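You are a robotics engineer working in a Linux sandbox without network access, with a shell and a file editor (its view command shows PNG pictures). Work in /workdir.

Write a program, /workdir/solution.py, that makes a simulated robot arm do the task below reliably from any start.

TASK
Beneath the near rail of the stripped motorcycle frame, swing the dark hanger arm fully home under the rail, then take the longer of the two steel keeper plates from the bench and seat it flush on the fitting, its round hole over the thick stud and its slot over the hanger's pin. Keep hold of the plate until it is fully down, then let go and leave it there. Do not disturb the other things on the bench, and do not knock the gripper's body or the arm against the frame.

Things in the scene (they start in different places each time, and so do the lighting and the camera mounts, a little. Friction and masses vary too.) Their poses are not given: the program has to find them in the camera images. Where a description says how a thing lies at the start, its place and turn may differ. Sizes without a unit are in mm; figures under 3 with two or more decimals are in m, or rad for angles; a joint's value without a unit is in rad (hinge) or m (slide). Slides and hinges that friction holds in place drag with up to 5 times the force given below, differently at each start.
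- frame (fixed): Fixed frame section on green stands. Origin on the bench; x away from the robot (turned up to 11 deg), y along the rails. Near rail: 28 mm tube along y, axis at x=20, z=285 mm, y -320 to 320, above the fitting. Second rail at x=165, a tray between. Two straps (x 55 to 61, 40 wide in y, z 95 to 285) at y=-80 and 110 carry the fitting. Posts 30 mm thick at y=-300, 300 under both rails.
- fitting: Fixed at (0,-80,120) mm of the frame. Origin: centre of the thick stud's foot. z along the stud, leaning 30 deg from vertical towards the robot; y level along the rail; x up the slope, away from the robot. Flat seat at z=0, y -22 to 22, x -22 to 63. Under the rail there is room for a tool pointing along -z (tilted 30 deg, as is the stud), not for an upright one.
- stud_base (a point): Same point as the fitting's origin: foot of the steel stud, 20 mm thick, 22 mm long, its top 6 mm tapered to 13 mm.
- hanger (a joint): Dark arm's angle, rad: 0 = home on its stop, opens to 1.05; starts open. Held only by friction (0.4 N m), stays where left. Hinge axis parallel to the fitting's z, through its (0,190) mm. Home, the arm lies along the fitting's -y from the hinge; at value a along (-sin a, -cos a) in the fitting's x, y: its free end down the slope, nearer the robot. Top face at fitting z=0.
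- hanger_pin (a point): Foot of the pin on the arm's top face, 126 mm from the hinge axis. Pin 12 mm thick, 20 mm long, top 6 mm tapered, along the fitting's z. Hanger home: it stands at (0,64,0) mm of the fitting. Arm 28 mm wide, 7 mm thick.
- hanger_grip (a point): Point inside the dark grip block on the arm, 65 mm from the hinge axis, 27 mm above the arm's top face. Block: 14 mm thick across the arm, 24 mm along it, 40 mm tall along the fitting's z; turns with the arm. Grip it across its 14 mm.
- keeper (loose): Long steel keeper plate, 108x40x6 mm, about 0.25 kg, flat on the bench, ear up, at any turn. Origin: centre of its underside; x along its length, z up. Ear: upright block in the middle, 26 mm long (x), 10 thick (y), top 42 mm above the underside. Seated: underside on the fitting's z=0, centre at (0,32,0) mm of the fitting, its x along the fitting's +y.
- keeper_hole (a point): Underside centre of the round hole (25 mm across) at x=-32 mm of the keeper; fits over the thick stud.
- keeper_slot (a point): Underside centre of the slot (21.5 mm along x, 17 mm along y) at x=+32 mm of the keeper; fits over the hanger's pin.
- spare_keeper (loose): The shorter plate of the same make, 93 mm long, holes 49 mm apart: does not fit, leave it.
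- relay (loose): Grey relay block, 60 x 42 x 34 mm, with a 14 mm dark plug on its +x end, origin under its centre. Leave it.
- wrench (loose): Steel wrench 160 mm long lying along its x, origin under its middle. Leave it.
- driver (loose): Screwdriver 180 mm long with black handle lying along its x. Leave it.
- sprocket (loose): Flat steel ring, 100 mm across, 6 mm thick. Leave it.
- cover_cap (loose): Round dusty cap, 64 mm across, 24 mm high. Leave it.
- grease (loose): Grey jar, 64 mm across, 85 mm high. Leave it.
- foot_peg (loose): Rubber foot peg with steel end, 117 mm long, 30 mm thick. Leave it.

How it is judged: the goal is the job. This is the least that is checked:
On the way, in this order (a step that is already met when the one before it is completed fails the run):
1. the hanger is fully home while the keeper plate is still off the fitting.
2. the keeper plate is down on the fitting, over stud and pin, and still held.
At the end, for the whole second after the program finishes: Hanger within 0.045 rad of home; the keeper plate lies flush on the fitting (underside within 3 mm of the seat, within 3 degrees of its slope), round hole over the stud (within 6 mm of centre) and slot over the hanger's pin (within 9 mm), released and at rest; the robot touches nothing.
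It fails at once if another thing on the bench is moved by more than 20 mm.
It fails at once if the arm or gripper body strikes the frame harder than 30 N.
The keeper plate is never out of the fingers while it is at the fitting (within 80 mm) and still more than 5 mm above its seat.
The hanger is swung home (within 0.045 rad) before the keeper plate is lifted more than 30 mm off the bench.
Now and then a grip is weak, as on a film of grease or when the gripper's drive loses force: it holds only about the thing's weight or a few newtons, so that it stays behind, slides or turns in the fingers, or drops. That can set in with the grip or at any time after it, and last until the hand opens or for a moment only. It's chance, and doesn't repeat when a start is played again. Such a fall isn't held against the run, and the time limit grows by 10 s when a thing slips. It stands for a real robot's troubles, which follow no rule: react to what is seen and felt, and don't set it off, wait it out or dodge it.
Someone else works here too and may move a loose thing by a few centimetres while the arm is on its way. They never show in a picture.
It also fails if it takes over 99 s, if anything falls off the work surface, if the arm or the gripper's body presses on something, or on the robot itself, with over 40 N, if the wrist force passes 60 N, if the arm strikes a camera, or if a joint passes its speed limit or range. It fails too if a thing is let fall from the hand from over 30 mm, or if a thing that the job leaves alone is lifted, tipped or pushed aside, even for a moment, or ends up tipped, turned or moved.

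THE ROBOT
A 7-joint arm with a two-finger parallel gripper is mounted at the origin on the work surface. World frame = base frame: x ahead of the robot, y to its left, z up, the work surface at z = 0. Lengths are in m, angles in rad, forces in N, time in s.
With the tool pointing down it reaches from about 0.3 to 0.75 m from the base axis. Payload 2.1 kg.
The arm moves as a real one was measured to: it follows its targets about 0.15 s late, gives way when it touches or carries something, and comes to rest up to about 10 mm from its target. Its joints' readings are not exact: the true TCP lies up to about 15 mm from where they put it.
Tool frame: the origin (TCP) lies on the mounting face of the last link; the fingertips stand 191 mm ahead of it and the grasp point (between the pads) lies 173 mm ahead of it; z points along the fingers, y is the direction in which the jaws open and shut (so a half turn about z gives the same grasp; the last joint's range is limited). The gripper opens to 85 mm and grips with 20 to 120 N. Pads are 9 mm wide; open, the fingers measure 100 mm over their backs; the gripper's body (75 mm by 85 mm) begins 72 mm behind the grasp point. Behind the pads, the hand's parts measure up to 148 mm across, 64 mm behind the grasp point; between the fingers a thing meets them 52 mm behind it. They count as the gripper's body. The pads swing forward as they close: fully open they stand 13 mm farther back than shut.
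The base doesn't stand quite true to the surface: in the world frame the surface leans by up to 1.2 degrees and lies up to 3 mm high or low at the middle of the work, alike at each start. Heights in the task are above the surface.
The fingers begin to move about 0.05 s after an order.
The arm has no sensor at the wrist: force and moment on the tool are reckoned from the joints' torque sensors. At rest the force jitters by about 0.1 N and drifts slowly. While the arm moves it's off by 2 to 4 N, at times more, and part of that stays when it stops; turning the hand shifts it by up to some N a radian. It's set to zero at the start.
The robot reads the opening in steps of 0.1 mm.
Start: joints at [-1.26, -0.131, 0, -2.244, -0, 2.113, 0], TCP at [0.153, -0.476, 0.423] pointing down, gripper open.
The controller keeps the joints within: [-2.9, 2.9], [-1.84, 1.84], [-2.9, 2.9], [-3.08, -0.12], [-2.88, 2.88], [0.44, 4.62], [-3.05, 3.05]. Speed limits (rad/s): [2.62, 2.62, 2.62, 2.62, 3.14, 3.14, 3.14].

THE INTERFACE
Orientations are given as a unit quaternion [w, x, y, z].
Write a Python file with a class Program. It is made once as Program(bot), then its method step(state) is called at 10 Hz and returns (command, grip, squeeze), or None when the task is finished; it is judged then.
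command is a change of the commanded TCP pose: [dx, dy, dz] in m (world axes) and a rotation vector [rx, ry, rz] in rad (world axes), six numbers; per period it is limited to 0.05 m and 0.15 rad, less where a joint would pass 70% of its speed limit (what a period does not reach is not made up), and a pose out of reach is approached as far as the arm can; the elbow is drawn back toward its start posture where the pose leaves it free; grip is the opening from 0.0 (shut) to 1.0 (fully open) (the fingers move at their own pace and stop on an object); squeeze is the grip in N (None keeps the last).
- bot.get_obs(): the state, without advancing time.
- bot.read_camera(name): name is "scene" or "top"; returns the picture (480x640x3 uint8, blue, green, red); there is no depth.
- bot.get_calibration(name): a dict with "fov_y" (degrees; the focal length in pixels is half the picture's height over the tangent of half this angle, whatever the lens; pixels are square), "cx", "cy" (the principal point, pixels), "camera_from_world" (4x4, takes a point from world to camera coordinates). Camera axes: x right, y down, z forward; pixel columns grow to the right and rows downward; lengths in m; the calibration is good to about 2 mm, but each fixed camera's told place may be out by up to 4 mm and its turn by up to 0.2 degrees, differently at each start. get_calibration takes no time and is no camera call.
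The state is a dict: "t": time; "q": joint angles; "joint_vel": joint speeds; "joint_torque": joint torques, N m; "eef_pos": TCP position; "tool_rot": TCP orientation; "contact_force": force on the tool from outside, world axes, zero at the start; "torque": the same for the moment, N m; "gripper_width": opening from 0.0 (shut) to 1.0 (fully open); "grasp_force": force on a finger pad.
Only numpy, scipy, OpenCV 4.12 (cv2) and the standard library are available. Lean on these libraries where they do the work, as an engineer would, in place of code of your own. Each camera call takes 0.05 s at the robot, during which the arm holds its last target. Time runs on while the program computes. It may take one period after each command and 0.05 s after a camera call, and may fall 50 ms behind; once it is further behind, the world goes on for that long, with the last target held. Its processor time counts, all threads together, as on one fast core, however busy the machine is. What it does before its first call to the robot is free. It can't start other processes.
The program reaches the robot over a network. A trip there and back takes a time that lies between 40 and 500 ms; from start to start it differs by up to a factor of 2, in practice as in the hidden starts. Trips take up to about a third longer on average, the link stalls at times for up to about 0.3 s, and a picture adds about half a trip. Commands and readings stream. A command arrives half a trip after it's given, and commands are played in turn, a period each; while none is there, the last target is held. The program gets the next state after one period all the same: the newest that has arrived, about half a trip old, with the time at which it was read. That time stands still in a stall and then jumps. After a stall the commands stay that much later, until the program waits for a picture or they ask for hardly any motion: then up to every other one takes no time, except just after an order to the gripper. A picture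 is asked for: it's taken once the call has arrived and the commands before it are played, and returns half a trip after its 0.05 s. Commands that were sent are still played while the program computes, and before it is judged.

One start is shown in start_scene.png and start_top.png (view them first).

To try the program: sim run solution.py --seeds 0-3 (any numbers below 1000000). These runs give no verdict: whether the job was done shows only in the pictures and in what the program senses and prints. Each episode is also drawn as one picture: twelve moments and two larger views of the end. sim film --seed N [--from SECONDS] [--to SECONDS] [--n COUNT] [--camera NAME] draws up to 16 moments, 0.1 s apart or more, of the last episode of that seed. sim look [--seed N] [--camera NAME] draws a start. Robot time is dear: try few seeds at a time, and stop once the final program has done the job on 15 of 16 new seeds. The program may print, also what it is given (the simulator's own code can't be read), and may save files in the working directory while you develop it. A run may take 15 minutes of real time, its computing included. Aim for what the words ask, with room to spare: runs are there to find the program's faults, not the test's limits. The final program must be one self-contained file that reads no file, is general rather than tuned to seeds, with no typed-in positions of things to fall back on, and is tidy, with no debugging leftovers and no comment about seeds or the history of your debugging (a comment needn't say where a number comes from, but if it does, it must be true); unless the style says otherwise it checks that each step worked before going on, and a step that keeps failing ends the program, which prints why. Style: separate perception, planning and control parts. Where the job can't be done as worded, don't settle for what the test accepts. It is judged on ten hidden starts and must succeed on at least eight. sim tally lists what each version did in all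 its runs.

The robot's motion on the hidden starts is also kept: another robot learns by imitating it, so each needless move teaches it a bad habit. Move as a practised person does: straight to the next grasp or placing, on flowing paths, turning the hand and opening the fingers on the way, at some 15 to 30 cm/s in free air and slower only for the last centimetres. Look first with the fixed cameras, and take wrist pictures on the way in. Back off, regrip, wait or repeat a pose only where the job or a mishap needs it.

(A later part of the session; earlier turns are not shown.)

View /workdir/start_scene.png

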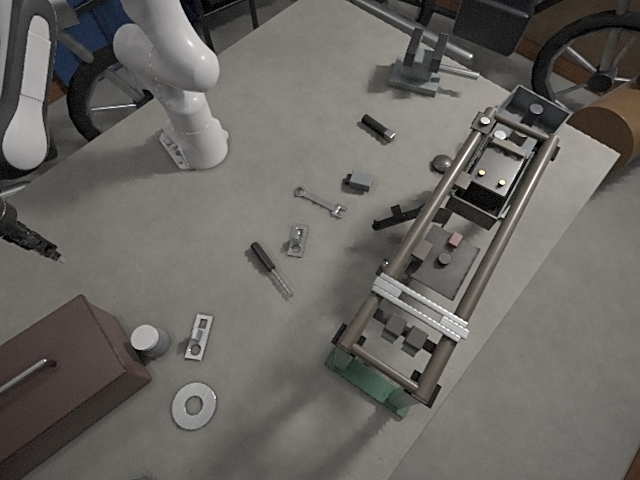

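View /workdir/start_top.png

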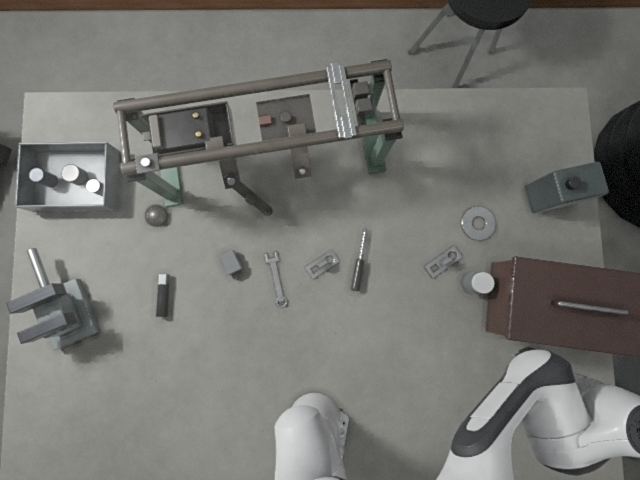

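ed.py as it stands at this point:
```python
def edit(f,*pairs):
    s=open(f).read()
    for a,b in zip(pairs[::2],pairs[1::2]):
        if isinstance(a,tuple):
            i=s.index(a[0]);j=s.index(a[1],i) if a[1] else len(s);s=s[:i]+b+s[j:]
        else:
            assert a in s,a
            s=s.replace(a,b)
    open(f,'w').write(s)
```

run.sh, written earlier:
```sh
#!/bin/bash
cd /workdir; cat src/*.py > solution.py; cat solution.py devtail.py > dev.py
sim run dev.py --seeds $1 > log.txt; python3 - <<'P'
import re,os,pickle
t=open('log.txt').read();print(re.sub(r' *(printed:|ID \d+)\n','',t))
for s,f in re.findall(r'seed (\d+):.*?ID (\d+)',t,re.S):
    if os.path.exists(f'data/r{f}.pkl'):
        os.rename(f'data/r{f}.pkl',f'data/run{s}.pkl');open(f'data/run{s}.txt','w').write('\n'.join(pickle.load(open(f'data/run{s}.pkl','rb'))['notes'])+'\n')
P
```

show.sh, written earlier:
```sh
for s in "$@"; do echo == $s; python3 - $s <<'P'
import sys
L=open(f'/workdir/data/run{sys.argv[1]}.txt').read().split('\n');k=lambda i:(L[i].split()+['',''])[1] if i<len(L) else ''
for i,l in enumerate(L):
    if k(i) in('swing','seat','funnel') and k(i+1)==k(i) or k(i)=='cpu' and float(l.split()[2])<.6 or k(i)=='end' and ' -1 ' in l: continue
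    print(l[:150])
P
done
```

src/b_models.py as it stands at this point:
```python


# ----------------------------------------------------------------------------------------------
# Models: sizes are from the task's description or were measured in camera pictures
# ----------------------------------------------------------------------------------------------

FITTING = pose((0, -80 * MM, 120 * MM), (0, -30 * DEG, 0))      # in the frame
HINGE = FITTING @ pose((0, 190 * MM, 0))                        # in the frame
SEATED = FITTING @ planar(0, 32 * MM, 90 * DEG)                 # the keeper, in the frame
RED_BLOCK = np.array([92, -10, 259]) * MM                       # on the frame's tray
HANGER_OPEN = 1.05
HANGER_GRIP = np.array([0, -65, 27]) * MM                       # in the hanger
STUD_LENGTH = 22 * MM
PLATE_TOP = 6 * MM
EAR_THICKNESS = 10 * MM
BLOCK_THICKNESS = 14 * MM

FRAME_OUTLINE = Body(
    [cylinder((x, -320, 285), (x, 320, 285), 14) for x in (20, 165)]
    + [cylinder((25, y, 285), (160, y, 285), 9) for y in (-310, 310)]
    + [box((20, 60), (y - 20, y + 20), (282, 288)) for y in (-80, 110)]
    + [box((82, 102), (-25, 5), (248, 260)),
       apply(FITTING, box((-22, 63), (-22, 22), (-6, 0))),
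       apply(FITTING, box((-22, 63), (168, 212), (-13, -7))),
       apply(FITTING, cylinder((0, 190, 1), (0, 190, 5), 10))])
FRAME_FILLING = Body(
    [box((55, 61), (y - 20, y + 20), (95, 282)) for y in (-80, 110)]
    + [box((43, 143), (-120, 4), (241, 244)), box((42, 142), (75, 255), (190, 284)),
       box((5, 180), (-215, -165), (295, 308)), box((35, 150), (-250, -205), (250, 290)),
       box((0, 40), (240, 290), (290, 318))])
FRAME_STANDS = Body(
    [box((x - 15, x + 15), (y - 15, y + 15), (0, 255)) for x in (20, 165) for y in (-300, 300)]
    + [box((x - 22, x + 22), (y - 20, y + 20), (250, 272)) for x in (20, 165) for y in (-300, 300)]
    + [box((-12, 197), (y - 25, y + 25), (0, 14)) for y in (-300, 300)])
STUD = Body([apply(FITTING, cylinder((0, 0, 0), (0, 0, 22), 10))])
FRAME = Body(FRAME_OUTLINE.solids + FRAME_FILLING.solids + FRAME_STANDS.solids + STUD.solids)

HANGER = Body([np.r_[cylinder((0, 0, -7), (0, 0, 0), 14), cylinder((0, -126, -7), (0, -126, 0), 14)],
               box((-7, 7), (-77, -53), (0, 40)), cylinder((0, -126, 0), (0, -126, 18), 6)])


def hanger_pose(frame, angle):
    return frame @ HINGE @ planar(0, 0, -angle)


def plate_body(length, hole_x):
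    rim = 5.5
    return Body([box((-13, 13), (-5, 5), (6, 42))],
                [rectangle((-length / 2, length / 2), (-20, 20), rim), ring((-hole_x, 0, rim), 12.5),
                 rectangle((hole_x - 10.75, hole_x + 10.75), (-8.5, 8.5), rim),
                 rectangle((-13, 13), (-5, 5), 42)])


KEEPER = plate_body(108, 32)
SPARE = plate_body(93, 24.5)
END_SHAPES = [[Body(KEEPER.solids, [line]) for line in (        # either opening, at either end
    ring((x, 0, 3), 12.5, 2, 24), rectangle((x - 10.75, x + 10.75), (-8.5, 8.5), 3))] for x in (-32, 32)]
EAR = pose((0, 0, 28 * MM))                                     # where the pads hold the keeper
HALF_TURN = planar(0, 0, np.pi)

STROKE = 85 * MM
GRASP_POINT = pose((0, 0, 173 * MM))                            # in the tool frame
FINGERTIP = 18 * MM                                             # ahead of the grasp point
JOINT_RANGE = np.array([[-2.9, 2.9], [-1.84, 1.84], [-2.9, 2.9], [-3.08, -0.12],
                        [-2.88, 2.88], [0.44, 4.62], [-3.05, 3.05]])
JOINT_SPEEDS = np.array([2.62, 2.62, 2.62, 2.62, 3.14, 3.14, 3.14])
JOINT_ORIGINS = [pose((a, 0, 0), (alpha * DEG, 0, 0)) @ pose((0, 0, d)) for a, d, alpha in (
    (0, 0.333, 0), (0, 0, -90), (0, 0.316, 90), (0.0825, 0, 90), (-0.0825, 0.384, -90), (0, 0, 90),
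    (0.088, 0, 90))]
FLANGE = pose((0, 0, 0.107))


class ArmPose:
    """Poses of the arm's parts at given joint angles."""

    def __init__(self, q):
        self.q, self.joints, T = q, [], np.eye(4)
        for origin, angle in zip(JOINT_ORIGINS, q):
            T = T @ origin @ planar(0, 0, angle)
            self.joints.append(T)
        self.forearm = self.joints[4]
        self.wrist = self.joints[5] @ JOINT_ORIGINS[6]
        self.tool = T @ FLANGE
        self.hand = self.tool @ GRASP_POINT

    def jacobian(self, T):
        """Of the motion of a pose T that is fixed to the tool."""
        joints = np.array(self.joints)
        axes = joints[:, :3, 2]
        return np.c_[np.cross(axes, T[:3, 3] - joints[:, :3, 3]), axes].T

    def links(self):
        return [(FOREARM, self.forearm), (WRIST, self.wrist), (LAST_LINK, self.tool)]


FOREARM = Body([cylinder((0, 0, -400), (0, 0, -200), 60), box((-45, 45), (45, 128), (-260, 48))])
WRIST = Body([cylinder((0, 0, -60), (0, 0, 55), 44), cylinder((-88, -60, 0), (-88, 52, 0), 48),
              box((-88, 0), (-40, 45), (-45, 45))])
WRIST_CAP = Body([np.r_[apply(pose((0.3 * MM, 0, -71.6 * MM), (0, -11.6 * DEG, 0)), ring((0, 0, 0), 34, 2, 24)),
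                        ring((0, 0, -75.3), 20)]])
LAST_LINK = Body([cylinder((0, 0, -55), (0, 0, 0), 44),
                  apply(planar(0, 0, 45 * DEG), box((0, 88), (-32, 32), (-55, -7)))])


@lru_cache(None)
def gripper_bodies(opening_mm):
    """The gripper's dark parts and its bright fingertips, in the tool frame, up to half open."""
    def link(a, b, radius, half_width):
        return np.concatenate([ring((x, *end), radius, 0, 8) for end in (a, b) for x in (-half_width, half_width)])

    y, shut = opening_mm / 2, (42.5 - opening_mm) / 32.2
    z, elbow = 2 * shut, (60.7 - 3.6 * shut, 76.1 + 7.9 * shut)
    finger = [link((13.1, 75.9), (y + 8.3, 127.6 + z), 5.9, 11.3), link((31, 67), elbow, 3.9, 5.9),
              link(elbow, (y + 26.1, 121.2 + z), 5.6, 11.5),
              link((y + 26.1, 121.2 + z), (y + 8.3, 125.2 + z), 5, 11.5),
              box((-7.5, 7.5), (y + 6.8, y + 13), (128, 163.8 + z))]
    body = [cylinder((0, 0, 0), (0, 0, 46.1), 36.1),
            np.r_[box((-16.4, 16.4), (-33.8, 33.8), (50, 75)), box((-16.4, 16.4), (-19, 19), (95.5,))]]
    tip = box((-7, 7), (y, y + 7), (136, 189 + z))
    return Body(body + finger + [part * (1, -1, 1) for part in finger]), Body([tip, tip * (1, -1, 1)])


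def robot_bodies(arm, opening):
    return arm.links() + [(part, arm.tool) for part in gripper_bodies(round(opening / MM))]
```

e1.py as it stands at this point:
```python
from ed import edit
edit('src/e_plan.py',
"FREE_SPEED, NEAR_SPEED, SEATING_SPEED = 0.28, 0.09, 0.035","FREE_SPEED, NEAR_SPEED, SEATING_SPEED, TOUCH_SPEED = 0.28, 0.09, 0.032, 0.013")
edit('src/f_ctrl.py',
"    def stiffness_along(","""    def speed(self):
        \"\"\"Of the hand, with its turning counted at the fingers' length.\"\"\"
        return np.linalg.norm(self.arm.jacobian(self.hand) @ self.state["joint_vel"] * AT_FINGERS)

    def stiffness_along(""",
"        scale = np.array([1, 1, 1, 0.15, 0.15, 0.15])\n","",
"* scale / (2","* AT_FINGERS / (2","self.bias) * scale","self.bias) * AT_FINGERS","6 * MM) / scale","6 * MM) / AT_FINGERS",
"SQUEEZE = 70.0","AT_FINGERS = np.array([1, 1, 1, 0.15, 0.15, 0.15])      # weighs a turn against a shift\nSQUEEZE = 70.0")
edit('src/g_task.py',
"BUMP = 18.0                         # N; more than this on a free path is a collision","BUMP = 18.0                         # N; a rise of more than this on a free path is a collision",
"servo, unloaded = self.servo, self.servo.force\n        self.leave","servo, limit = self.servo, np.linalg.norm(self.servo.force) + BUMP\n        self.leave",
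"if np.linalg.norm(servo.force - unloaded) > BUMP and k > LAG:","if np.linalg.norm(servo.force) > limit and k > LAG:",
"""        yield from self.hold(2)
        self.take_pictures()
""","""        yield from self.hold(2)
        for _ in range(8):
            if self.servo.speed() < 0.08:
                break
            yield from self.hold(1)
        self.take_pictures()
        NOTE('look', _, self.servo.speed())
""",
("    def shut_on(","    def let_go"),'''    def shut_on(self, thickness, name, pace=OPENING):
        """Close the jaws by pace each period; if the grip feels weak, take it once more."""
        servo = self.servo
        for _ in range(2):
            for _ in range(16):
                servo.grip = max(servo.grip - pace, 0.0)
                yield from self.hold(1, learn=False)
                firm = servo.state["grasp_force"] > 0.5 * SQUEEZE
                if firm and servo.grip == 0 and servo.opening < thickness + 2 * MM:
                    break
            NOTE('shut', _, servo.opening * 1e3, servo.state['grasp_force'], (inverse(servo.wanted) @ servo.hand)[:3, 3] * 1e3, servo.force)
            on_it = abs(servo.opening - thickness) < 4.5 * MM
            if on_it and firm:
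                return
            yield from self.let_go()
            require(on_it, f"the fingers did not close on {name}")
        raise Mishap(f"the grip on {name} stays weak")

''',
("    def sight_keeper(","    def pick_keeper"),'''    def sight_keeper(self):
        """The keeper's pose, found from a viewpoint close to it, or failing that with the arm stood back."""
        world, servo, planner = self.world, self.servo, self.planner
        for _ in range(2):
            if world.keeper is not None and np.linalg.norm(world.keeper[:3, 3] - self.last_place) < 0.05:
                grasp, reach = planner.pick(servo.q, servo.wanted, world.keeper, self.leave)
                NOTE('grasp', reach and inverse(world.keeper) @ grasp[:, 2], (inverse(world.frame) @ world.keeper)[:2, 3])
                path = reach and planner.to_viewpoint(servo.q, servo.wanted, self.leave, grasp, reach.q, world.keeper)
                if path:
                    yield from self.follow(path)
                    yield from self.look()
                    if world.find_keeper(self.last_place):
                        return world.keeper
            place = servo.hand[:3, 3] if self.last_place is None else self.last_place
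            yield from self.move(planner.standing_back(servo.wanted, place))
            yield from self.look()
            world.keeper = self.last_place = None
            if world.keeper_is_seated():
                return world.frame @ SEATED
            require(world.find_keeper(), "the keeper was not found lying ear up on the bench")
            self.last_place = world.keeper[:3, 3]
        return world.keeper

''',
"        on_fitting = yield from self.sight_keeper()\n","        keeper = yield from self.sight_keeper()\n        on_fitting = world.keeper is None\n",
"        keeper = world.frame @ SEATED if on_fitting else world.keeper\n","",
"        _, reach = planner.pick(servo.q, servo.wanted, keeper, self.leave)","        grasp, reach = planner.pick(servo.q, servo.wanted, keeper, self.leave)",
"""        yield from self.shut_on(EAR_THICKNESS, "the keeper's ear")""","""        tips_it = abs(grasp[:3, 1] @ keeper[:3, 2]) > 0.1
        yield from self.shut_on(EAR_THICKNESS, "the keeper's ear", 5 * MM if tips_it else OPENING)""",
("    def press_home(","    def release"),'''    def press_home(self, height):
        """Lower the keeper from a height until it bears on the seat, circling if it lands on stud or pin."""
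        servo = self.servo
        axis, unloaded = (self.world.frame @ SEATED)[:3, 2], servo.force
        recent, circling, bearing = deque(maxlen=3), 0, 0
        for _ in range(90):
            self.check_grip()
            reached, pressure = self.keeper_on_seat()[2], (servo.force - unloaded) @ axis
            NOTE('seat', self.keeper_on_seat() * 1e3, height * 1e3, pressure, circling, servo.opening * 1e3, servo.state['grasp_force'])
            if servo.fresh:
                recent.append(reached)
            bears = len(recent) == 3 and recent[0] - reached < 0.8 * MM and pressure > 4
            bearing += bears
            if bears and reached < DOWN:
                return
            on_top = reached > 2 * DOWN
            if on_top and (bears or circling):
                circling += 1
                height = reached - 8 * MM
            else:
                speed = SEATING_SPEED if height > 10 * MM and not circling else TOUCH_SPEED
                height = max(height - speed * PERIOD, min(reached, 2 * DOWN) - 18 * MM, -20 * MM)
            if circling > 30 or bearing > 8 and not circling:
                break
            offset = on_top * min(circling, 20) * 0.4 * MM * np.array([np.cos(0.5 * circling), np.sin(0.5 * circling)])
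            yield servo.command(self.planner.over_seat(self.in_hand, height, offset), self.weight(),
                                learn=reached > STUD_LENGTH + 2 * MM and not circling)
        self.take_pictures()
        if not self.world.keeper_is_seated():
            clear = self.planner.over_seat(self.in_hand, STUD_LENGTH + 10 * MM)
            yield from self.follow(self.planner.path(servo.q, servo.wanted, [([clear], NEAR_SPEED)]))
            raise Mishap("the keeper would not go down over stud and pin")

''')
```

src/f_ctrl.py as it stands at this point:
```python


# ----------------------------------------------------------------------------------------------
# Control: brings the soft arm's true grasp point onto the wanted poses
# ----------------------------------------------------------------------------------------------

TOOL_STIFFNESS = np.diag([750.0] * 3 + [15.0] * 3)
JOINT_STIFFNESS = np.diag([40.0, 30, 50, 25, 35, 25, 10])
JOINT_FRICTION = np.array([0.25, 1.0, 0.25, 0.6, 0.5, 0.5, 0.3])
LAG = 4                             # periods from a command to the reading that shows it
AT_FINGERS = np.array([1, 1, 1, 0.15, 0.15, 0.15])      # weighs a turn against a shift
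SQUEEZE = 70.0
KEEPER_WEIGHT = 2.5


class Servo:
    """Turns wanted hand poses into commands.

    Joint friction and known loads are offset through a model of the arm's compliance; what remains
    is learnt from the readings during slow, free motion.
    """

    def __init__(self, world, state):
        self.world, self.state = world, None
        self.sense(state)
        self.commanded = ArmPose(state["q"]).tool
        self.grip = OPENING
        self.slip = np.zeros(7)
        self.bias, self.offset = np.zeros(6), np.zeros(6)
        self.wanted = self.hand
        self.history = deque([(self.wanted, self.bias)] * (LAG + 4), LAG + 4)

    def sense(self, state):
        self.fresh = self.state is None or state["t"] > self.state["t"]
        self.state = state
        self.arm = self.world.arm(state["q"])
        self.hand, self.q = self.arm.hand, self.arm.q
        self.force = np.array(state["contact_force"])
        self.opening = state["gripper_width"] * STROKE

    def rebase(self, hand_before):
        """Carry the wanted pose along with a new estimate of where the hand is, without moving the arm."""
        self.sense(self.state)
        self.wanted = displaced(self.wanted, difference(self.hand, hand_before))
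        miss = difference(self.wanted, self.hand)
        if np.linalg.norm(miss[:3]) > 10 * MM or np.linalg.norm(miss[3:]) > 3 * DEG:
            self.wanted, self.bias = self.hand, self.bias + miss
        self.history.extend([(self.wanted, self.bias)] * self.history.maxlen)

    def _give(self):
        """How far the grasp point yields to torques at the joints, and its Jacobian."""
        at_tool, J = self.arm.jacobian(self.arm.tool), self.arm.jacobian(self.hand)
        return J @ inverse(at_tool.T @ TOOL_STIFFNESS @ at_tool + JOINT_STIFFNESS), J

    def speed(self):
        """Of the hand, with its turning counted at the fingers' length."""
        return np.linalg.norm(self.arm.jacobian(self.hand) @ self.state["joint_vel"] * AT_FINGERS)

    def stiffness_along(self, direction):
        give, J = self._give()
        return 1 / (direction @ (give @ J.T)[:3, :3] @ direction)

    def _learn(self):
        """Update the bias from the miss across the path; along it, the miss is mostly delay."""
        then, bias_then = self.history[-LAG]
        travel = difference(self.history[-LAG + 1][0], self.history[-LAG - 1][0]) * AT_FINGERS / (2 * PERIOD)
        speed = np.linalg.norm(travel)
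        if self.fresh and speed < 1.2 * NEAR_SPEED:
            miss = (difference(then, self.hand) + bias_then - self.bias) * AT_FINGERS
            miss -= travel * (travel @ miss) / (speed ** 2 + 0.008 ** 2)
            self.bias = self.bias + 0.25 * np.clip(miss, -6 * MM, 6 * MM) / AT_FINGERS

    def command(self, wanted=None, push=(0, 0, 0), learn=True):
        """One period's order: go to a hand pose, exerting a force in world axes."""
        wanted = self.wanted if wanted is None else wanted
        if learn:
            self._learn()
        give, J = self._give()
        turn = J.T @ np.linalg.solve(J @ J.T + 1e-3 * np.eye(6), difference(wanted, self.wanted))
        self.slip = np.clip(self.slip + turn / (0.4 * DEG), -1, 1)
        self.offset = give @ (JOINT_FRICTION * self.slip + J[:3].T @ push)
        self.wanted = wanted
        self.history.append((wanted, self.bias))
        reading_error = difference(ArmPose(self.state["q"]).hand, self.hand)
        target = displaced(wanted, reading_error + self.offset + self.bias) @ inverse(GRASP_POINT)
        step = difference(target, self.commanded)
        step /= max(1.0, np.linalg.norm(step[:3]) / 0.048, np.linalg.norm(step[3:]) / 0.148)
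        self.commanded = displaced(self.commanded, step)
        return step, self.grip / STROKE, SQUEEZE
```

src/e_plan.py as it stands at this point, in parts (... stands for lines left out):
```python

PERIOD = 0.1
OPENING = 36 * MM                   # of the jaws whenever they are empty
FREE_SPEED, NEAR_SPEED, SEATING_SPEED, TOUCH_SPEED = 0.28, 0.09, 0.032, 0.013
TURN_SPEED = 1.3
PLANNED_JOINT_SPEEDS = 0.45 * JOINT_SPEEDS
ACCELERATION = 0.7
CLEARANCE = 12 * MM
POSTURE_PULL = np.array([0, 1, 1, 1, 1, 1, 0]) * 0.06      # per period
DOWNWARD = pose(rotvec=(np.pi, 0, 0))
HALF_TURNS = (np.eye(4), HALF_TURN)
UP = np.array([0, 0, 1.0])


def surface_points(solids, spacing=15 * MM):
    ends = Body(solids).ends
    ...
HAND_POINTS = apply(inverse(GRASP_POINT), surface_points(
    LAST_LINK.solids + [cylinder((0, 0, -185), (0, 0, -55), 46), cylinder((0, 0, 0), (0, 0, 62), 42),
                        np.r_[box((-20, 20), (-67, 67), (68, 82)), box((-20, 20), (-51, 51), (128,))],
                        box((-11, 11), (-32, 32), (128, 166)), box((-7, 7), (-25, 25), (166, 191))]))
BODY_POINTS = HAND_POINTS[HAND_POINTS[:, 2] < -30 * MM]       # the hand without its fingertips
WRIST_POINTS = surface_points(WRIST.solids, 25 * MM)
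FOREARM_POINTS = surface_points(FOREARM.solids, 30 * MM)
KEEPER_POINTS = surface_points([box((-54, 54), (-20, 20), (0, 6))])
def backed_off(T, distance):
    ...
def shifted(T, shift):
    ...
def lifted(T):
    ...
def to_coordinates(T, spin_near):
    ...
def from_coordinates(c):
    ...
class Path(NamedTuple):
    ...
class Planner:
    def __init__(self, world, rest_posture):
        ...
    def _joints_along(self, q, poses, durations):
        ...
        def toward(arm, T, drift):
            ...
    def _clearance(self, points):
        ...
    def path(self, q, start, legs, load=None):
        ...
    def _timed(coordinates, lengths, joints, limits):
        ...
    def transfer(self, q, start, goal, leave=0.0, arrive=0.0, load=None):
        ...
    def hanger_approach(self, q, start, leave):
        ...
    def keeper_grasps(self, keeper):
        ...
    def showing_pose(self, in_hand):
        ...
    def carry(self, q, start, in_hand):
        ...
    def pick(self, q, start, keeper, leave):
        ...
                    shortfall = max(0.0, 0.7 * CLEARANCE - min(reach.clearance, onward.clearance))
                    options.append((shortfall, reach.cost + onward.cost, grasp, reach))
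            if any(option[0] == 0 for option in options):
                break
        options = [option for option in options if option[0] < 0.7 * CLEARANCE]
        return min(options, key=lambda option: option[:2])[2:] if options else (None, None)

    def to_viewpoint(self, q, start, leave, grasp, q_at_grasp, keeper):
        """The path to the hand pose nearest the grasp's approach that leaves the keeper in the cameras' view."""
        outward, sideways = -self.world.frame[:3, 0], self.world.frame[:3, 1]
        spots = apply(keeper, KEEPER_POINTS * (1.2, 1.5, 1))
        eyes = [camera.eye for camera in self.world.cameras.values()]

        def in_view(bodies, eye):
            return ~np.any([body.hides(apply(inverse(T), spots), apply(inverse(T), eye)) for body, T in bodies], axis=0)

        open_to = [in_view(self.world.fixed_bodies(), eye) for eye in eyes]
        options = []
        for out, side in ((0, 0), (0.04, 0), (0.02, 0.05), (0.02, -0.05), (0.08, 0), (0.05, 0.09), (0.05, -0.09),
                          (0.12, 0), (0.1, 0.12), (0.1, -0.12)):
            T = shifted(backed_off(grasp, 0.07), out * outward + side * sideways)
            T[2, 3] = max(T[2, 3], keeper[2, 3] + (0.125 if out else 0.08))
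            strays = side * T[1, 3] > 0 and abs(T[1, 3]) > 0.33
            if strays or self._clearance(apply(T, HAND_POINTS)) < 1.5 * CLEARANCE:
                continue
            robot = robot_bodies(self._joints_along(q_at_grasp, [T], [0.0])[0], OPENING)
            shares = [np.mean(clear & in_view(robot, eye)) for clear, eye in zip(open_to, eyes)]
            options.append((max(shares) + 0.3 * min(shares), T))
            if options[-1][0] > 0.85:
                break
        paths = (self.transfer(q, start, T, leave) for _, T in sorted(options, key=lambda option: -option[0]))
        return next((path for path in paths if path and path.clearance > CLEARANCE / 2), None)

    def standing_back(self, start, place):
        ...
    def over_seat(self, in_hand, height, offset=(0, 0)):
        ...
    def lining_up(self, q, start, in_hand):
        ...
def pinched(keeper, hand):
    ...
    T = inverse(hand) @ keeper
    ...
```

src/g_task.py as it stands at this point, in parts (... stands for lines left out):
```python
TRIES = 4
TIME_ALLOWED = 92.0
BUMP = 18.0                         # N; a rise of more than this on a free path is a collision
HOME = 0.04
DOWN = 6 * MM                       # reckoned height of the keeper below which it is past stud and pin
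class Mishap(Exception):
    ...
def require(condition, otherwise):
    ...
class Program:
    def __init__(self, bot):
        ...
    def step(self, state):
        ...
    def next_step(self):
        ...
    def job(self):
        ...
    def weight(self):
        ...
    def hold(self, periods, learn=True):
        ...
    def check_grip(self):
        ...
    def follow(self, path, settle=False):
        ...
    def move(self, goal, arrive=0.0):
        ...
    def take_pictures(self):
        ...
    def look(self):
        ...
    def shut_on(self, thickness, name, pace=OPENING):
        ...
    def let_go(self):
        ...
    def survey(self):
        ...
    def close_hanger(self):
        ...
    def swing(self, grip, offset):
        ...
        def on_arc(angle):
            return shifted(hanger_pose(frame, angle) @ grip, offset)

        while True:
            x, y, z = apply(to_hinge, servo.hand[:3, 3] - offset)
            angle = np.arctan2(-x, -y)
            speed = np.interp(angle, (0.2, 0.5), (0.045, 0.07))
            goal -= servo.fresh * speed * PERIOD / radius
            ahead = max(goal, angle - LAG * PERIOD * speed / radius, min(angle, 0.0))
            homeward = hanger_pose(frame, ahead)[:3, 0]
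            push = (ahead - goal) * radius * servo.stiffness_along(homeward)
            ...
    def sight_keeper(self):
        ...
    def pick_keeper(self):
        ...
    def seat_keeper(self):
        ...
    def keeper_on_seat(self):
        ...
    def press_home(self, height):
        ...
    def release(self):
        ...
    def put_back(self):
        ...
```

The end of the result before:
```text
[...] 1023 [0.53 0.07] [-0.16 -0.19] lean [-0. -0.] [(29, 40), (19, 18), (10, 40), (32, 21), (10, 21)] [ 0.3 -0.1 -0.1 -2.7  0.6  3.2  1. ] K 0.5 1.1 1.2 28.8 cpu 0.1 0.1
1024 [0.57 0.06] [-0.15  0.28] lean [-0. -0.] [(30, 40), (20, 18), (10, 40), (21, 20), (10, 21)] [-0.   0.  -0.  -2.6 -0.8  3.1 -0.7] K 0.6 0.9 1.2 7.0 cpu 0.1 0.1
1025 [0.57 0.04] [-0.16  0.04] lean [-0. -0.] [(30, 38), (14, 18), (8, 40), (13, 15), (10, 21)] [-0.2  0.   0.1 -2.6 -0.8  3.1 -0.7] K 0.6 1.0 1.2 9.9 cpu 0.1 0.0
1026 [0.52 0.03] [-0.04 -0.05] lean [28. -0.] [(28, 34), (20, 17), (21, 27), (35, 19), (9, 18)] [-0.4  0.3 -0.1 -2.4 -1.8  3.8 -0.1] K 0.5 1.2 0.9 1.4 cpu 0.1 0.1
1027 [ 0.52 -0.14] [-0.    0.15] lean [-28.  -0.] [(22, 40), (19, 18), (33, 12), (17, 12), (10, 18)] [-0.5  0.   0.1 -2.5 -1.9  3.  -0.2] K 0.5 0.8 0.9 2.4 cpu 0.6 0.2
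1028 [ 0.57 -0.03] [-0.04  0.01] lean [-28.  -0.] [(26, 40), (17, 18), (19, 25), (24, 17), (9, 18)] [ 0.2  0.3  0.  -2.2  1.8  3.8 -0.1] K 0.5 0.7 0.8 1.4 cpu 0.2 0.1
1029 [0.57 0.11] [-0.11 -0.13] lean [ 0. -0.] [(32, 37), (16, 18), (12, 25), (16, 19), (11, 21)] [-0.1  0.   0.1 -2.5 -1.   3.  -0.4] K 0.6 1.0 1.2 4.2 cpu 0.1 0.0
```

```bash
cd /workdir && cat > e1.py <<'E'
from ed import edit
edit('src/b_models.py',
"FLANGE = pose((0, 0, 0.107))\n","FLANGE = pose((0, 0, 0.107))\nTOOL_STIFFNESS = np.diag([750.0] * 3 + [15.0] * 3)\nJOINT_STIFFNESS = np.diag([40.0, 30, 50, 25, 35, 25, 10])\n",
"    def links(self):",'''    def give(self):
        """How far the hand yields to torques at the joints."""
        at_tool = self.jacobian(self.tool)
        return self.jacobian(self.hand) @ inverse(at_tool.T @ TOOL_STIFFNESS @ at_tool + JOINT_STIFFNESS)

    def stiffness_along(self, direction):
        """Of the hand when it is free to dodge sideways and turn, and when it is not."""
        compliance = self.give() @ self.jacobian(self.hand).T
        return (1 / (direction @ compliance[:3, :3] @ direction),
                np.linalg.norm(inverse(compliance)[:3, :3] @ direction))

    def links(self):''')
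edit('src/f_ctrl.py',
("TOOL_STIFFNESS =","JOINT_FRICTION ="),"",
("    def _give(","    def speed("),"",
("    def stiffness_along(","    def _learn"),"",
"give, J = self._give()","J = self.arm.jacobian(self.hand)","self.offset = give @","self.offset = self.arm.give() @")
edit('src/e_plan.py',
("    def pick(","    def to_viewpoint"),'''    def _seating_cost(self, q, in_hand):
        """Near a singular posture the arm is too stiff along the stud to touch the seat gently."""
        descent = [self.over_seat(in_hand, height) for height in np.linspace(50 * MM, 0, 9)]
        arm = self._joints_along(q, descent, [0.35] * 9)[-1]
        free, jammed = arm.stiffness_along((self.world.frame @ SEATED)[:3, 2])
        return 30 * max(0.0, free / SOFT - 1) + 8 * max(0.0, np.log(jammed / (3 * SOFT)))

    def pick(self, q, start, keeper, leave):
        """The grasp on the keeper from which it can be seated soonest and gently, and the path to it."""
        options, good_enough = [], False
        for rank, pair in enumerate(islice(self.keeper_grasps(keeper), 6)):
            for grasp in pair:
                in_hand = pinched(keeper, grasp)
                reach = self.transfer(q, start, grasp, leave, 0.035)
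                onward = reach and self.carry(reach.q, grasp, in_hand)
                if onward:
                    shortfall = max(0.0, 0.7 * CLEARANCE - min(reach.clearance, onward.clearance))
                    seating = self._seating_cost(onward.q, in_hand)
                    options.append((shortfall, reach.cost + onward.cost + seating + 2 * rank, grasp, reach))
                    good_enough |= shortfall == 0 and seating < 5
            if good_enough:
                break
        options = [option for option in options if option[0] < 0.7 * CLEARANCE]
        return min(options, key=lambda option: option[:2])[2:] if options else (None, None)

''',
"CLEARANCE = 12 * MM\n","CLEARANCE = 12 * MM\nSOFT = 1400.0                       # N/m; the hand's stiffness away from singular postures is below this\n")
edit('src/g_task.py',
"servo.stiffness_along(homeward)","servo.arm.stiffness_along(homeward)[0]",
"            bears = len(recent) == 3 and recent[0] - reached < 0.8 * MM and pressure > 4\n","            bears = len(recent) == 3 and recent[0] - reached < 0.8 * MM and pressure > 4 or pressure > BUMP\n",
"                height = max(height - speed * PERIOD,","                speed *= min(1.0, SOFT / servo.arm.stiffness_along(axis)[0])\n                height = max(height - speed * PERIOD,")
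E
python3 e1.py; OMP_NUM_THREADS=1 python3 tp3.py "[7,8,10,127,139,100,6]+list(range(1000,1030))"
```

```text
7 [ 0.52 -0.09] [-0.01  0.18] lean [-0. 30.] [(23, 40), (20, 18), (20, 26), (35, 14), (14, 24)] [-0.4  0.2 -0.2 -2.2 -2.3  3.6  0.1] K 0.5 0.9 1.0 1.8 cpu 1.1 0.5
8 [0.55 0.1 ] [-0.07 -0.14] lean [-15.  -0.] [(30, 40), (38, 18), (10, 40), (38, 13), (10, 19)] [-0.1  0.   0.1 -2.5 -1.2  2.9 -0.4] K 0.5 0.9 1.1 2.6 cpu 0.3 0.2
10 [ 0.54 -0.12] [-0.17  0.42] lean [-0. -0.] [(24, 40), (22, 15), (8, 40), (24, 20), (17, 21)] [ 0.2  0.  -0.4 -2.5  1.   3.   0.4] K 0.5 1.0 1.3 6.1 cpu 0.1 0.1
127 [ 0.56 -0.08] [-0.11  0.21] lean [ 0. -0.] [(24, 40), (15, 18), (10, 40), (31, 14), (20, 21)] [ 0.6  0.1 -0.8 -2.5  1.1  2.9 -2.9] K 0.5 1.0 1.5 5.3 cpu 0.2 0.1
139 [0.56 0.14] [-0.04 -0.51] lean [15. -0.] [(32, 39), (29, 16), (10, 30), (31, 19), (13, 19)] [ 0.4  0.  -0.2 -2.5  1.4  3.  -2.7] K 0.6 0.8 1.1 4.0 cpu 0.5 0.3
100 [0.59 0.07] [-0.12 -0.07] lean [-0. -0.] [(31, 40), (13, 15), (12, 26), (12, 24), (11, 21)] [-0.1  0.1  0.  -2.5 -0.9  3.1 -0.5] K 0.6 1.0 1.1 4.4 cpu 0.1 0.0
6 [0.6  0.06] [-0.14 -0.16] lean [ 0. -0.] [(30, 40), (16, 17), (8, 40), (13, 26), (9, 21)] [-0.   0.1 -0.  -2.5 -0.4  3.2 -1.2] K 0.5 1.0 1.1 3.6 cpu 0.1 0.0
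1000 [0.55 0.04] [-0.08 -0.27] lean [15. -0.] [(29, 37), (17, 18), (11, 24), (32, 12), (9, 19)] [ 0.1 -0.  -0.1 -2.6  1.2  2.9  0.3] K 0.5 0.9 1.2 2.5 cpu 0.2 0.2
1001 [ 0.55 -0.15] [-0.17 -0.1 ] lean [-0. -0.] [(24, 40), (16, 18), (8, 40), (14, 26), (12, 21)] [-0.1  0.1 -0.1 -2.5  0.9  3.1 -2.6] K 0.5 1.0 1.1 4.6 cpu 0.1 0.0
1002 [ 0.54 -0.04] [-0.1   0.09] lean [-15.  -0.] [(26, 40), (35, 17), (10, 16), (34, 16), (15, 19)] [-0.5 -0.   0.2 -2.6 -1.4  3.1 -0.5] K 0.5 1.0 1.1 7.0 cpu 0.2 0.1
1003 [0.55 0.15] [-0.16  0.02] lean [15. -0.] [(32, 38), (20, 15), (10, 38), (14, 20), (12, 19)] [ 0.4  0.  -0.2 -2.5  1.3  3.  -2.7] K 0.6 1.0 1.1 3.2 cpu 0.1 0.1
1004 [ 0.51 -0.11] [-0.08  0.35] lean [-15.  -0.] [(23, 40), (19, 18), (31, 29), (35, 16), (10, 19)] [-0.4 -0.1 -0.  -2.6 -1.4  3.  -0.4] K 0.5 0.8 1.2 4.4 cpu 0.6 0.5
1005 [0.54 0.07] [-0.15  0.04] lean [-0. -0.] [(30, 40), (18, 18), (10, 40), (19, 14), (11, 21)] [-0.3 -0.   0.2 -2.7 -0.8  3.2 -0.8] K 0.6 1.1 1.2 19.8 cpu 0.2 0.1
1006 [0.53 0.04] [-0.   -0.16] lean [15. 29.] [(29, 38), (25, 17), (14, 22), (26, 15), (12, 22)] [ 1.1 -0.3 -1.2 -2.8  0.3  3.1 -2. ] K 0.5 1.2 2.2 14.4 cpu 1.5 1.0
1007 [0.51 0.1 ] [-0.03  0.19] lean [15. 10.] [(30, 37), (17, 18), (10, 21), (39, 20), (12, 20)] [ 0.6 -0.1 -0.5 -2.7  1.2  3.   0.4] K 0.5 0.8 1.3 6.2 cpu 0.2 0.6
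1008 [ 0.51 -0.07] [-0.11  0.  ] lean [15. -0.] [(24, 40), (26, 18), (12, 15), (14, 13), (9, 19)] [-0.2 -0.1 -0.1 -2.6  1.2  2.7  0.2] K 0.5 1.1 1.2 2.1 cpu 0.1 0.1
1009 [ 0.51 -0.05] [-0.01  0.13] lean [50. 24.] [(26, 39), (41, 17), (11, 11), (19, 11), (9, 18)] [ 1.1 -0.8 -1.7 -2.5  0.4  2.5  0.6] K 0.5 0.7 1.1 2.4 cpu 0.3 0.2
1010 [0.56 0.11] [-0.2  -0.34] lean [15. -0.] [(31, 35), (23, 18), (10, 40), (19, 27), (9, 19)] [ 0.1  0.   0.  -2.5  1.2  2.9  0.4] K 0.5 1.0 1.1 2.3 cpu 0.2 0.1
1011 [0.53 0.02] [-0.14 -0.12] lean [ 0. -0.] [(28, 35), (22, 18), (11, 40), (22, 15), (9, 21)] [-0.4 -0.1  0.3 -2.8 -0.4  3.2 -1.1] K 0.5 1.1 1.3 48.3 cpu 0.2 0.1
1012 [0.53 0.09] [-0.08  0.02] lean [  0. -10.] [(31, 38), (14, 18), (10, 13), (15, 12), (11, 22)] [-0.2 -0.1  0.2 -2.7 -0.9  3.1 -0.6] K 0.6 1.0 1.3 13.3 cpu 0.4 0.2
1013 [ 0.57 -0.13] [-0.07 -0.06] lean [15. -0.] [(23, 40), (18, 18), (11, 30), (21, 21), (9, 19)] [-0.5  0.1  0.1 -2.3  1.   2.6  0.2] K 0.5 0.9 1.1 1.2 cpu 0.1 0.1
1014 [0.54 0.03] [-0.11 -0.21] lean [15. -0.] [(27, 40), (28, 18), (11, 10), (14, 12), (9, 19)] [-0.1 -0.   0.  -2.5  1.1  2.7  0.2] K 0.5 1.0 1.2 1.7 cpu 0.3 0.2
1015 [0.54 0.04] [-0.19 -0.29] lean [15. -0.] [(28, 35), (21, 18), (8, 40), (35, 27), (9, 19)] [ 0.  -0.1 -0.  -2.6  1.2  2.8  0.3] K 0.5 0.9 1.2 2.2 cpu 0.2 0.1
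1016 [ 0.53 -0.01] [-0.08 -0.  ] lean [-15.  -0.] [(27, 40), (20, 18), (11, 35), (18, 23), (14, 19)] [-0.8 -0.1  0.6 -2.6 -1.3  3.  -0.4] K 0.5 0.9 1.3 6.8 cpu 0.1 0.1
1017 [0.57 0.1 ] [-0.23 -0.13] lean [ 0. -0.] [(31, 40), (17, 18), (8, 40), (16, 26), (12, 21)] [ 0.3  0.1 -0.1 -2.5  0.6  3.1 -2.2] K 0.5 1.1 1.1 7.7 cpu 0.1 0.0
1018 [ 0.55 -0.01] [-0.07  0.15] lean [15. 10.] [(27, 40), (13, 15), (10, 16), (31, 16), (9, 20)] [ 0.1  0.  -0.3 -2.5  1.1  2.7  0.2] K 0.5 0.9 1.1 1.8 cpu 0.4 0.4
1019 [ 0.53 -0.03] [-0.12  0.18] lean [15. -0.] [(26, 40), (14, 14), (8, 40), (31, 21), (11, 19)] [ 0.2 -0.1 -0.4 -2.6  1.2  2.8  0.3] K 0.5 1.0 1.2 2.8 cpu 0.2 0.2
1020 [ 0.55 -0.06] [-0.17 -0.01] lean [-15.  -0.] [(26, 40), (19, 18), (10, 26), (19, 22), (10, 19)] [-0.4 -0.   0.1 -2.5 -1.3  2.9 -0.4] K 0.5 1.1 1.1 2.7 cpu 0.3 0.3
1021 [ 0.54 -0.12] [-0.05  0.48] lean [ 0. -0.] [(22, 40), (27, 18), (10, 40), (26, 15), (17, 21)] [ 1.4 -0.2 -1.7 -2.5  0.5  3.  -2.7] K 0.5 0.9 3.2 20.7 cpu 0.2 0.1
1022 [0.51 0.13] [-0.05  0.05] lean [-28. -26.] [(31, 39), (11, 16), (8, 14), (13, 12), (9, 18)] [ 0.3 -0.1  0.  -2.5 -1.1  2.4 -0.1] K 0.6 0.7 1.1 1.5 cpu 0.4 0.1
1023 [0.53 0.07] [-0.16 -0.19] lean [15. -0.] [(29, 40), (17, 17), (8, 40), (32, 27), (9, 19)] [ 0.1 -0.1 -0.1 -2.6  1.2  2.8  0.3] K 0.5 1.0 1.2 2.4 cpu 0.2 0.1
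1024 [0.57 0.06] [-0.15  0.28] lean [-0. -0.] [(30, 40), (20, 18), (10, 40), (21, 20), (10, 21)] [-0.   0.  -0.  -2.6 -0.8  3.1 -0.7] K 0.6 0.9 1.2 7.0 cpu 0.1 0.1
1025 [0.57 0.04] [-0.16  0.04] lean [-0. -0.] [(30, 38), (14, 18), (8, 40), (13, 15), (10, 21)] [-0.2  0.   0.1 -2.6 -0.8  3.1 -0.7] K 0.6 1.0 1.2 9.9 cpu 0.1 0.1
1026 [0.52 0.03] [-0.04 -0.05] lean [28. -0.] [(28, 34), (20, 17), (21, 27), (35, 19), (9, 18)] [-0.4  0.3 -0.1 -2.4 -1.8  3.8 -0.1] K 0.5 1.2 0.9 1.4 cpu 0.1 0.1
1027 [ 0.52 -0.14] [-0.    0.15] lean [-40.  -0.] [(22, 40), (19, 18), (13, 19), (16, 8), (10, 18)] [-1.8 -0.7  1.7 -2.7 -0.2  3.4  2. ] K 0.5 1.1 1.3 2.9 cpu 0.6 0.3
1028 [ 0.57 -0.03] [-0.04  0.01] lean [-28.  -0.] [(26, 40), (19, 18), (12, 25), (24, 17), (9, 18)] [ 0.2  0.3  0.  -2.2  1.8  3.8 -0.1] K 0.5 0.7 0.8 1.4 cpu 0.3 0.2
1029 [0.57 0.11] [-0.11 -0.13] lean [ 0. -0.] [(32, 37), (16, 18), (12, 25), (16, 19), (11, 21)] [-0.1  0.   0.1 -2.5 -1.   3.  -0.4] K 0.6 1.0 1.2 4.2 cpu 0.1 0.0
```

```bash
cd /workdir && ./run.sh 7,108,22,23; ./show.sh 7 108 22 23
```

```text
seed 7: ran (27.11 s, 3.33 s of it while the program computed)
  peaks (forces smoothed over 0.04 s; joint_speed as a share of its limit): {'wrist_N': 31.49, 'joint_speed': 0.59}
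    Done: the hanger is home and the keeper is seated.
seed 108: ran (28.67 s, 2.23 s of it while the program computed)
  peaks (forces smoothed over 0.04 s; joint_speed as a share of its limit): {'wrist_N': 38.13, 'joint_speed': 0.68}; upsets: ['keeper was moved 27 mm at 3.4 s']
    Done: the hanger is home and the keeper is seated.
seed 22: ran (22.86 s, 1.38 s of it while the program computed)
  peaks (forces smoothed over 0.04 s; joint_speed as a share of its limit): {'wrist_N': 36.15, 'joint_speed': 0.43}
    Done: the hanger is home and the keeper is seated.
seed 23: ran (21.33 s, 1.37 s of it while the program computed)
  peaks (forces smoothed over 0.04 s; joint_speed as a share of its limit): {'wrist_N': 26.9, 'joint_speed': 0.43}; upsets: ['keeper was moved 27 mm at 3.5 s']
    Done: the hanger is home and the keeper is seated.
seed 7 drawn, picture: /workdir/pics/film_44_7.png
seed 22 drawn, picture: /workdir/pics/film_44_22.png
seed 23 drawn, picture: /workdir/pics/film_44_23.png
seed 108 drawn, picture: /workdir/pics/film_44_108.png
4 run

== 7
0.27 start [ 0.521 -0.085 -0.002] 0.635 [ 0.492  0.091 -0.001] 0.554
0.27 path 23 0.040 [-0.347 -0.409  0.392 -2.886  1.077  2.92   1.116]
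0.27 cpu 0.690
4.02 look 1 0.003
4.02 hand True [-5.307  3.752 -2.009] [ 0.434 -0.808  0.069 -0.78   0.128 -0.578  0.041] [  2.779   1.097   3.96    1.697 -11.177   0.844]
4.02 path 11 0.026 [-0.195 -0.096  0.295 -2.708  1.535  3.096  0.656]
5.42 end 2 [-0.201 -0.413 -0.965] [-0.2   -0.1    0.297 -2.71   1.534  3.09   0.659]
5.83 shut 3 11.928 69.217 [ 0.878 -1.48   0.916] [-2.208 -0.765  2.738]
7.53 swing -0.029 0.065 0.027 -0.029 28.390 24.496 [-2.132 24.547 -8.09 ] [ 0.617 -0.069 -1.541] 0.012 70.194
7.92 grasp [ 0.469  0.302 -0.83   0.   ] [-0.006  0.179]
7.92 path 20 0.015 [-0.852 -0.584  1.463 -2.71  -0.013  2.691  2.167]
7.92 cpu 1.096
11.75 look 0 0.002
11.75 hand True [-0.031  4.017  0.622] [ 0.963 -0.575 -0.221 -0.798  0.355 -0.334  0.109] [ 2.06   1.205 -0.893  6.858  6.245  4.998]
11.75 hanger 0.003 keeper [0.009 0.214 0.001] 1.000
11.75 path 20 0.027 [-2.157 -0.448  2.237 -2.725 -0.632  3.648  2.344]
11.75 cpu 0.721
14.82 end 3 [ 2.125 -1.048 -1.974] [-2.09  -0.469  2.178 -2.728 -0.634  3.652  2.372]
15.62 shut 7 6.577 66.969 [-3.047 -8.543 -4.29 ] [-2.006 -1.627  8.608]
15.62 path 35 0.012 [-1.043  0.024  0.455 -2.287 -2.464  3.654  0.309]
19.75 look 1 0.005
19.75 hand True [ 0.936 -3.152  2.063] [ 0.764 -0.675 -0.311 -0.602  0.477 -0.307  0.046] [ 1.283 -0.53   4.254 -8.376 -3.041 11.284]
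19.75 held 0.185
19.75 held 0.524 0.450 1.000 [ -0.292  -1.791 -10.405  -0.421   1.54   -1.314]
19.75 path 14 0.030 [-0.838  0.118  0.298 -2.183 -2.529  3.66   0.378]
22.01 funnel [-0.976  2.252 25.349]
24.02 seat [ 2.728 -1.089 -2.385] -9.500 4.556 0 6.131 67.951
24.51 path 8 0.019 [-0.265 -0.007 -0.369 -2.265 -2.474  3.764  0.267]
25.73 seated 0.566 [0.748 1.352 1.381 0.49  0.208 0.007]

== 108
0.39 start [ 0.572 -0.011 -0.002] 0.569 None 0.000
0.39 path 28 0.038 [-0.513 -0.146  0.729 -2.517 -0.5    2.611 -0.245]
0.39 cpu 0.678
4.91 look 2 0.004
4.91 hand True [-3.519 -1.428  1.8  ] [ 0.236 -0.863 -0.044 -0.446  0.572 -0.441 -0.026] [ -3.947  -2.045   1.533 -14.979   9.275 -11.597]
4.91 path 8 0.024 [-0.401  0.067  0.546 -2.461 -0.849  2.661 -0.001]
6.13 end 3 [-3.694 -0.353  0.455] [-0.354  0.067  0.504 -2.455 -0.817  2.635 -0.027]
6.53 shut 3 12.039 68.306 [0.982 6.808 0.369] [  3.76  -10.611  -2.804]
8.32 swing -0.027 0.065 0.028 -0.027 34.174 29.939 [ -4.476 -29.877  -5.094] [-0.188 -0.016 -1.915] 0.012 71.253
8.83 path 18 0.011 [-0.043 -0.436 -0.411 -2.645 -0.215  2.23  -1.743]
11.53 look 1 0.003
11.53 hand True [0.072 0.346 0.009] [ 0.308 -0.727  0.136 -0.313  0.332 -0.65   0.084] [  0.355  -6.093  -0.807  -9.695  19.347 -14.515]
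11.53 seated 0.148 [-2.767  1.004  0.79   0.272 -0.899  0.426]
11.53 grasp [ 0.643 -0.    -0.766  0.   ] [-0.048 -0.006]
11.53 path 26 0.040 [-1.064 -0.614  1.418 -2.927 -0.146  3.188  1.236]
11.53 cpu 0.751
15.81 look 1 0.002
15.81 hand True [-2.125 -0.075 -1.323] [ 0.523 -0.719  0.084 -0.58   0.188 -0.611  0.004] [ 2.308  6.175  0.669  2.731 -8.299 14.013]
15.81 hanger -0.004 keeper [-0.133  0.205  0.002] 0.998
15.81 path 13 0.023 [-1.849 -0.803  2.045 -2.652 -0.264  3.452  1.401]
17.94 end 4 [3.021 1.206 0.254] [-1.838 -0.815  2.041 -2.651 -0.244  3.446  1.39 ]
18.44 shut 4 7.580 71.207 [ 0.686 -1.328  0.6  ] [-1.458 -1.348  3.072]
18.44 path 31 0.023 [-0.883  0.511  0.308 -1.978 -2.223  4.091  0.161]
22.23 look 0 0.004
22.23 hand True [ 0.736 -2.837  1.311] [ 0.278 -0.772  0.046 -0.472  0.316 -0.531  0.082] [ -0.745  -3.294   6.293  -4.864 -21.188   0.239]
22.23 held 0.568
22.23 held 0.568 0.429 0.998 [ 3.216 -1.696 -1.003 -0.342 -1.072 -0.296]
22.23 path 9 0.020 [-0.612  0.572  0.034 -1.877 -2.11   4.152  0.129]
23.84 funnel [-1.692  0.624 22.981]
25.55 seat [ 1.306 -2.494  2.334] -5.600 5.147 0 7.580 71.111
25.94 path 8 0.018 [-0.542  0.518 -0.169 -1.934 -2.075  4.288  0.04 ]
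27.27 seated 0.434 [ 1.969  1.084  0.881  0.399  0.125 -0.   ]

== 22
0.37 start [ 0.645  0.036 -0.002] 0.688 [ 0.467 -0.126 -0.003] 0.881
0.37 path 30 0.040 [-0.37   0.09   0.629 -2.287 -0.633  2.533 -0.127]
0.37 cpu 0.755
5.00 look 0 0.002
5.00 hand True [-5.434  1.161  0.875] [ 0.153 -0.835  0.232 -0.726  0.269 -0.296 -0.044] [ -0.218  -2.883   2.984 -19.195  -0.065  11.16 ]
5.00 path 8 0.024 [-0.151  0.234  0.36  -2.244 -0.779  2.62  -0.028]
6.31 end 4 [ 0.229 -0.283  0.059] [-0.108  0.233  0.318 -2.242 -0.757  2.621 -0.044]
6.80 shut 4 12.039 69.763 [ 1.796  5.384 -0.054] [-1.103 -3.628  6.506]
8.62 swing -0.007 0.064 0.028 -0.007 34.083 26.194 [ -0.486 -26.182  -3.382] [ 0.132 -0.347 -0.632] 0.012 70.473
9.22 grasp [-0. -0. -1.  0.] [-0.186 -0.153]
9.22 path 16 0.013 [-0.054  0.08  -0.211 -2.444  0.038  2.519 -1.162]
11.76 look 2 0.002
11.76 hand True [-1.2    2.366 -1.6  ] [ 0.146 -0.745  0.429 -0.833  0.523 -0.375 -0.174] [-2.07   0.096  1.328  7.392 13.134 -4.271]
11.76 hanger 0.007 keeper [-0.143  0.578  0.004] 1.000
11.76 path 8 0.040 [-0.122  0.252 -0.133 -2.45   0.09   2.696 -1.198]
13.23 end 3 [-0.56  -2.736  0.537] [-0.127  0.253 -0.127 -2.445  0.08   2.677 -1.185]
13.62 shut 3 7.692 70.773 [ 1.072  1.182 -0.388] [ 2.288  0.344 -0.663]
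13.62 path 25 0.027 [-0.032  0.008  0.033 -2.515  0.306  3.04   1.224]
16.77 look 0 0.002
16.77 hand True [-0.315  0.155 -0.8  ] [ 0.147 -0.682  0.436 -0.824  0.56  -0.439 -0.192] [  1.475   1.205   3.255  -0.915 -14.306  -8.595]
16.77 held 0.554
16.77 held 0.554 0.119 1.000 [0.612 1.386 2.197 0.412 1.212 1.025]
16.77 path 9 0.020 [-0.069  0.134  0.083 -2.4    0.431  3.053  1.123]
17.98 funnel [ 1.764  1.606 26.838]
19.68 seat [-0.14  -0.452  2.31 ] -5.600 4.279 0 7.692 71.388
20.18 path 8 0.018 [-0.184 -0.056  0.186 -2.534  0.454  2.996  1.11 ]
21.51 seated 0.480 [ 0.357  1.915 -0.306  0.695 -1.354  0.768]

== 23
0.37 start [ 0.585  0.044 -0.002] 0.782 [ 0.423  0.187 -0.001] 0.974
0.37 path 30 0.040 [-0.395  0.009  0.739 -2.349 -0.534  2.446  0.154]
0.37 cpu 0.747
4.80 look 0 0.003
4.80 hand True [-5.757  2.681 -1.157] [ 0.263 -0.495  0.269 -0.53   0.62  -0.294  0.414] [ -0.679  -3.293   2.957 -19.851   0.306   1.793]
4.80 path 8 0.024 [-0.198  0.162  0.488 -2.33  -0.728  2.532  0.283]
5.91 end 2 [-3.059 -0.557 -2.115] [-0.186  0.154  0.479 -2.332 -0.702  2.519  0.266]
6.31 shut 3 12.039 70.155 [1.542 0.862 0.242] [-10.992   3.033   5.769]
8.10 swing -0.023 0.065 0.028 -0.023 27.299 24.803 [ -2.908 -24.763  -4.944] [-0.158 -0.173 -1.662] 0.012 69.896
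8.71 grasp [ 0. -0. -1.  0.] [-0.18   0.118]
8.71 path 14 0.014 [ 0.316  0.016  0.095 -2.523  0.011  2.542 -0.804]
10.93 look 1 0.003
10.93 hand True [-0.651 -0.355 -0.434] [ 0.259 -0.438  0.278 -0.476  0.521 -0.502  0.163] [  1.498  -0.841   2.499  -5.387  -2.01  -14.15 ]
10.93 hanger -0.002 keeper [21.227 16.908  0.127] 1.000
10.93 path 9 0.040 [ 0.371  0.252  0.053 -2.441 -0.013  2.696 -0.777]
12.40 end 2 [-0.156 -2.418 -2.276] [ 0.372  0.244  0.053 -2.445  0.013  2.688 -0.795]
12.78 shut 3 7.580 71.275 [ 1.558  0.304 -0.808] [-6.348  1.381 -0.592]
12.78 path 15 0.015 [ 0.054 -0.175 -0.112 -2.717 -0.531  3.052 -0.973]
15.15 look 1 0.008
15.15 hand True [ 1.062 -1.27   1.433] [ 0.271 -0.498  0.151 -0.353  0.617 -0.559  0.164] [-1.783 -0.727  2.965  1.493 -2.273 -2.864]
15.15 held 0.525
15.15 held 0.525 0.236 1.000 [-1.662  0.793  2.031  0.415 -0.463 -0.787]
15.15 path 10 0.021 [-0.078 -0.034  0.003 -2.61  -0.628  3.095 -0.895]
16.37 funnel [-0.927  1.409 29.086]
18.16 seat [-0.88  -1.592  1.978] -6.900 6.018 0 7.580 71.284
18.67 path 8 0.018 [ 0.034 -0.251 -0.079 -2.75  -0.521  3.02  -0.987]
19.98 seated 0.478 [ 0.817  1.547  2.395  0.268  0.176 -0.173]
```

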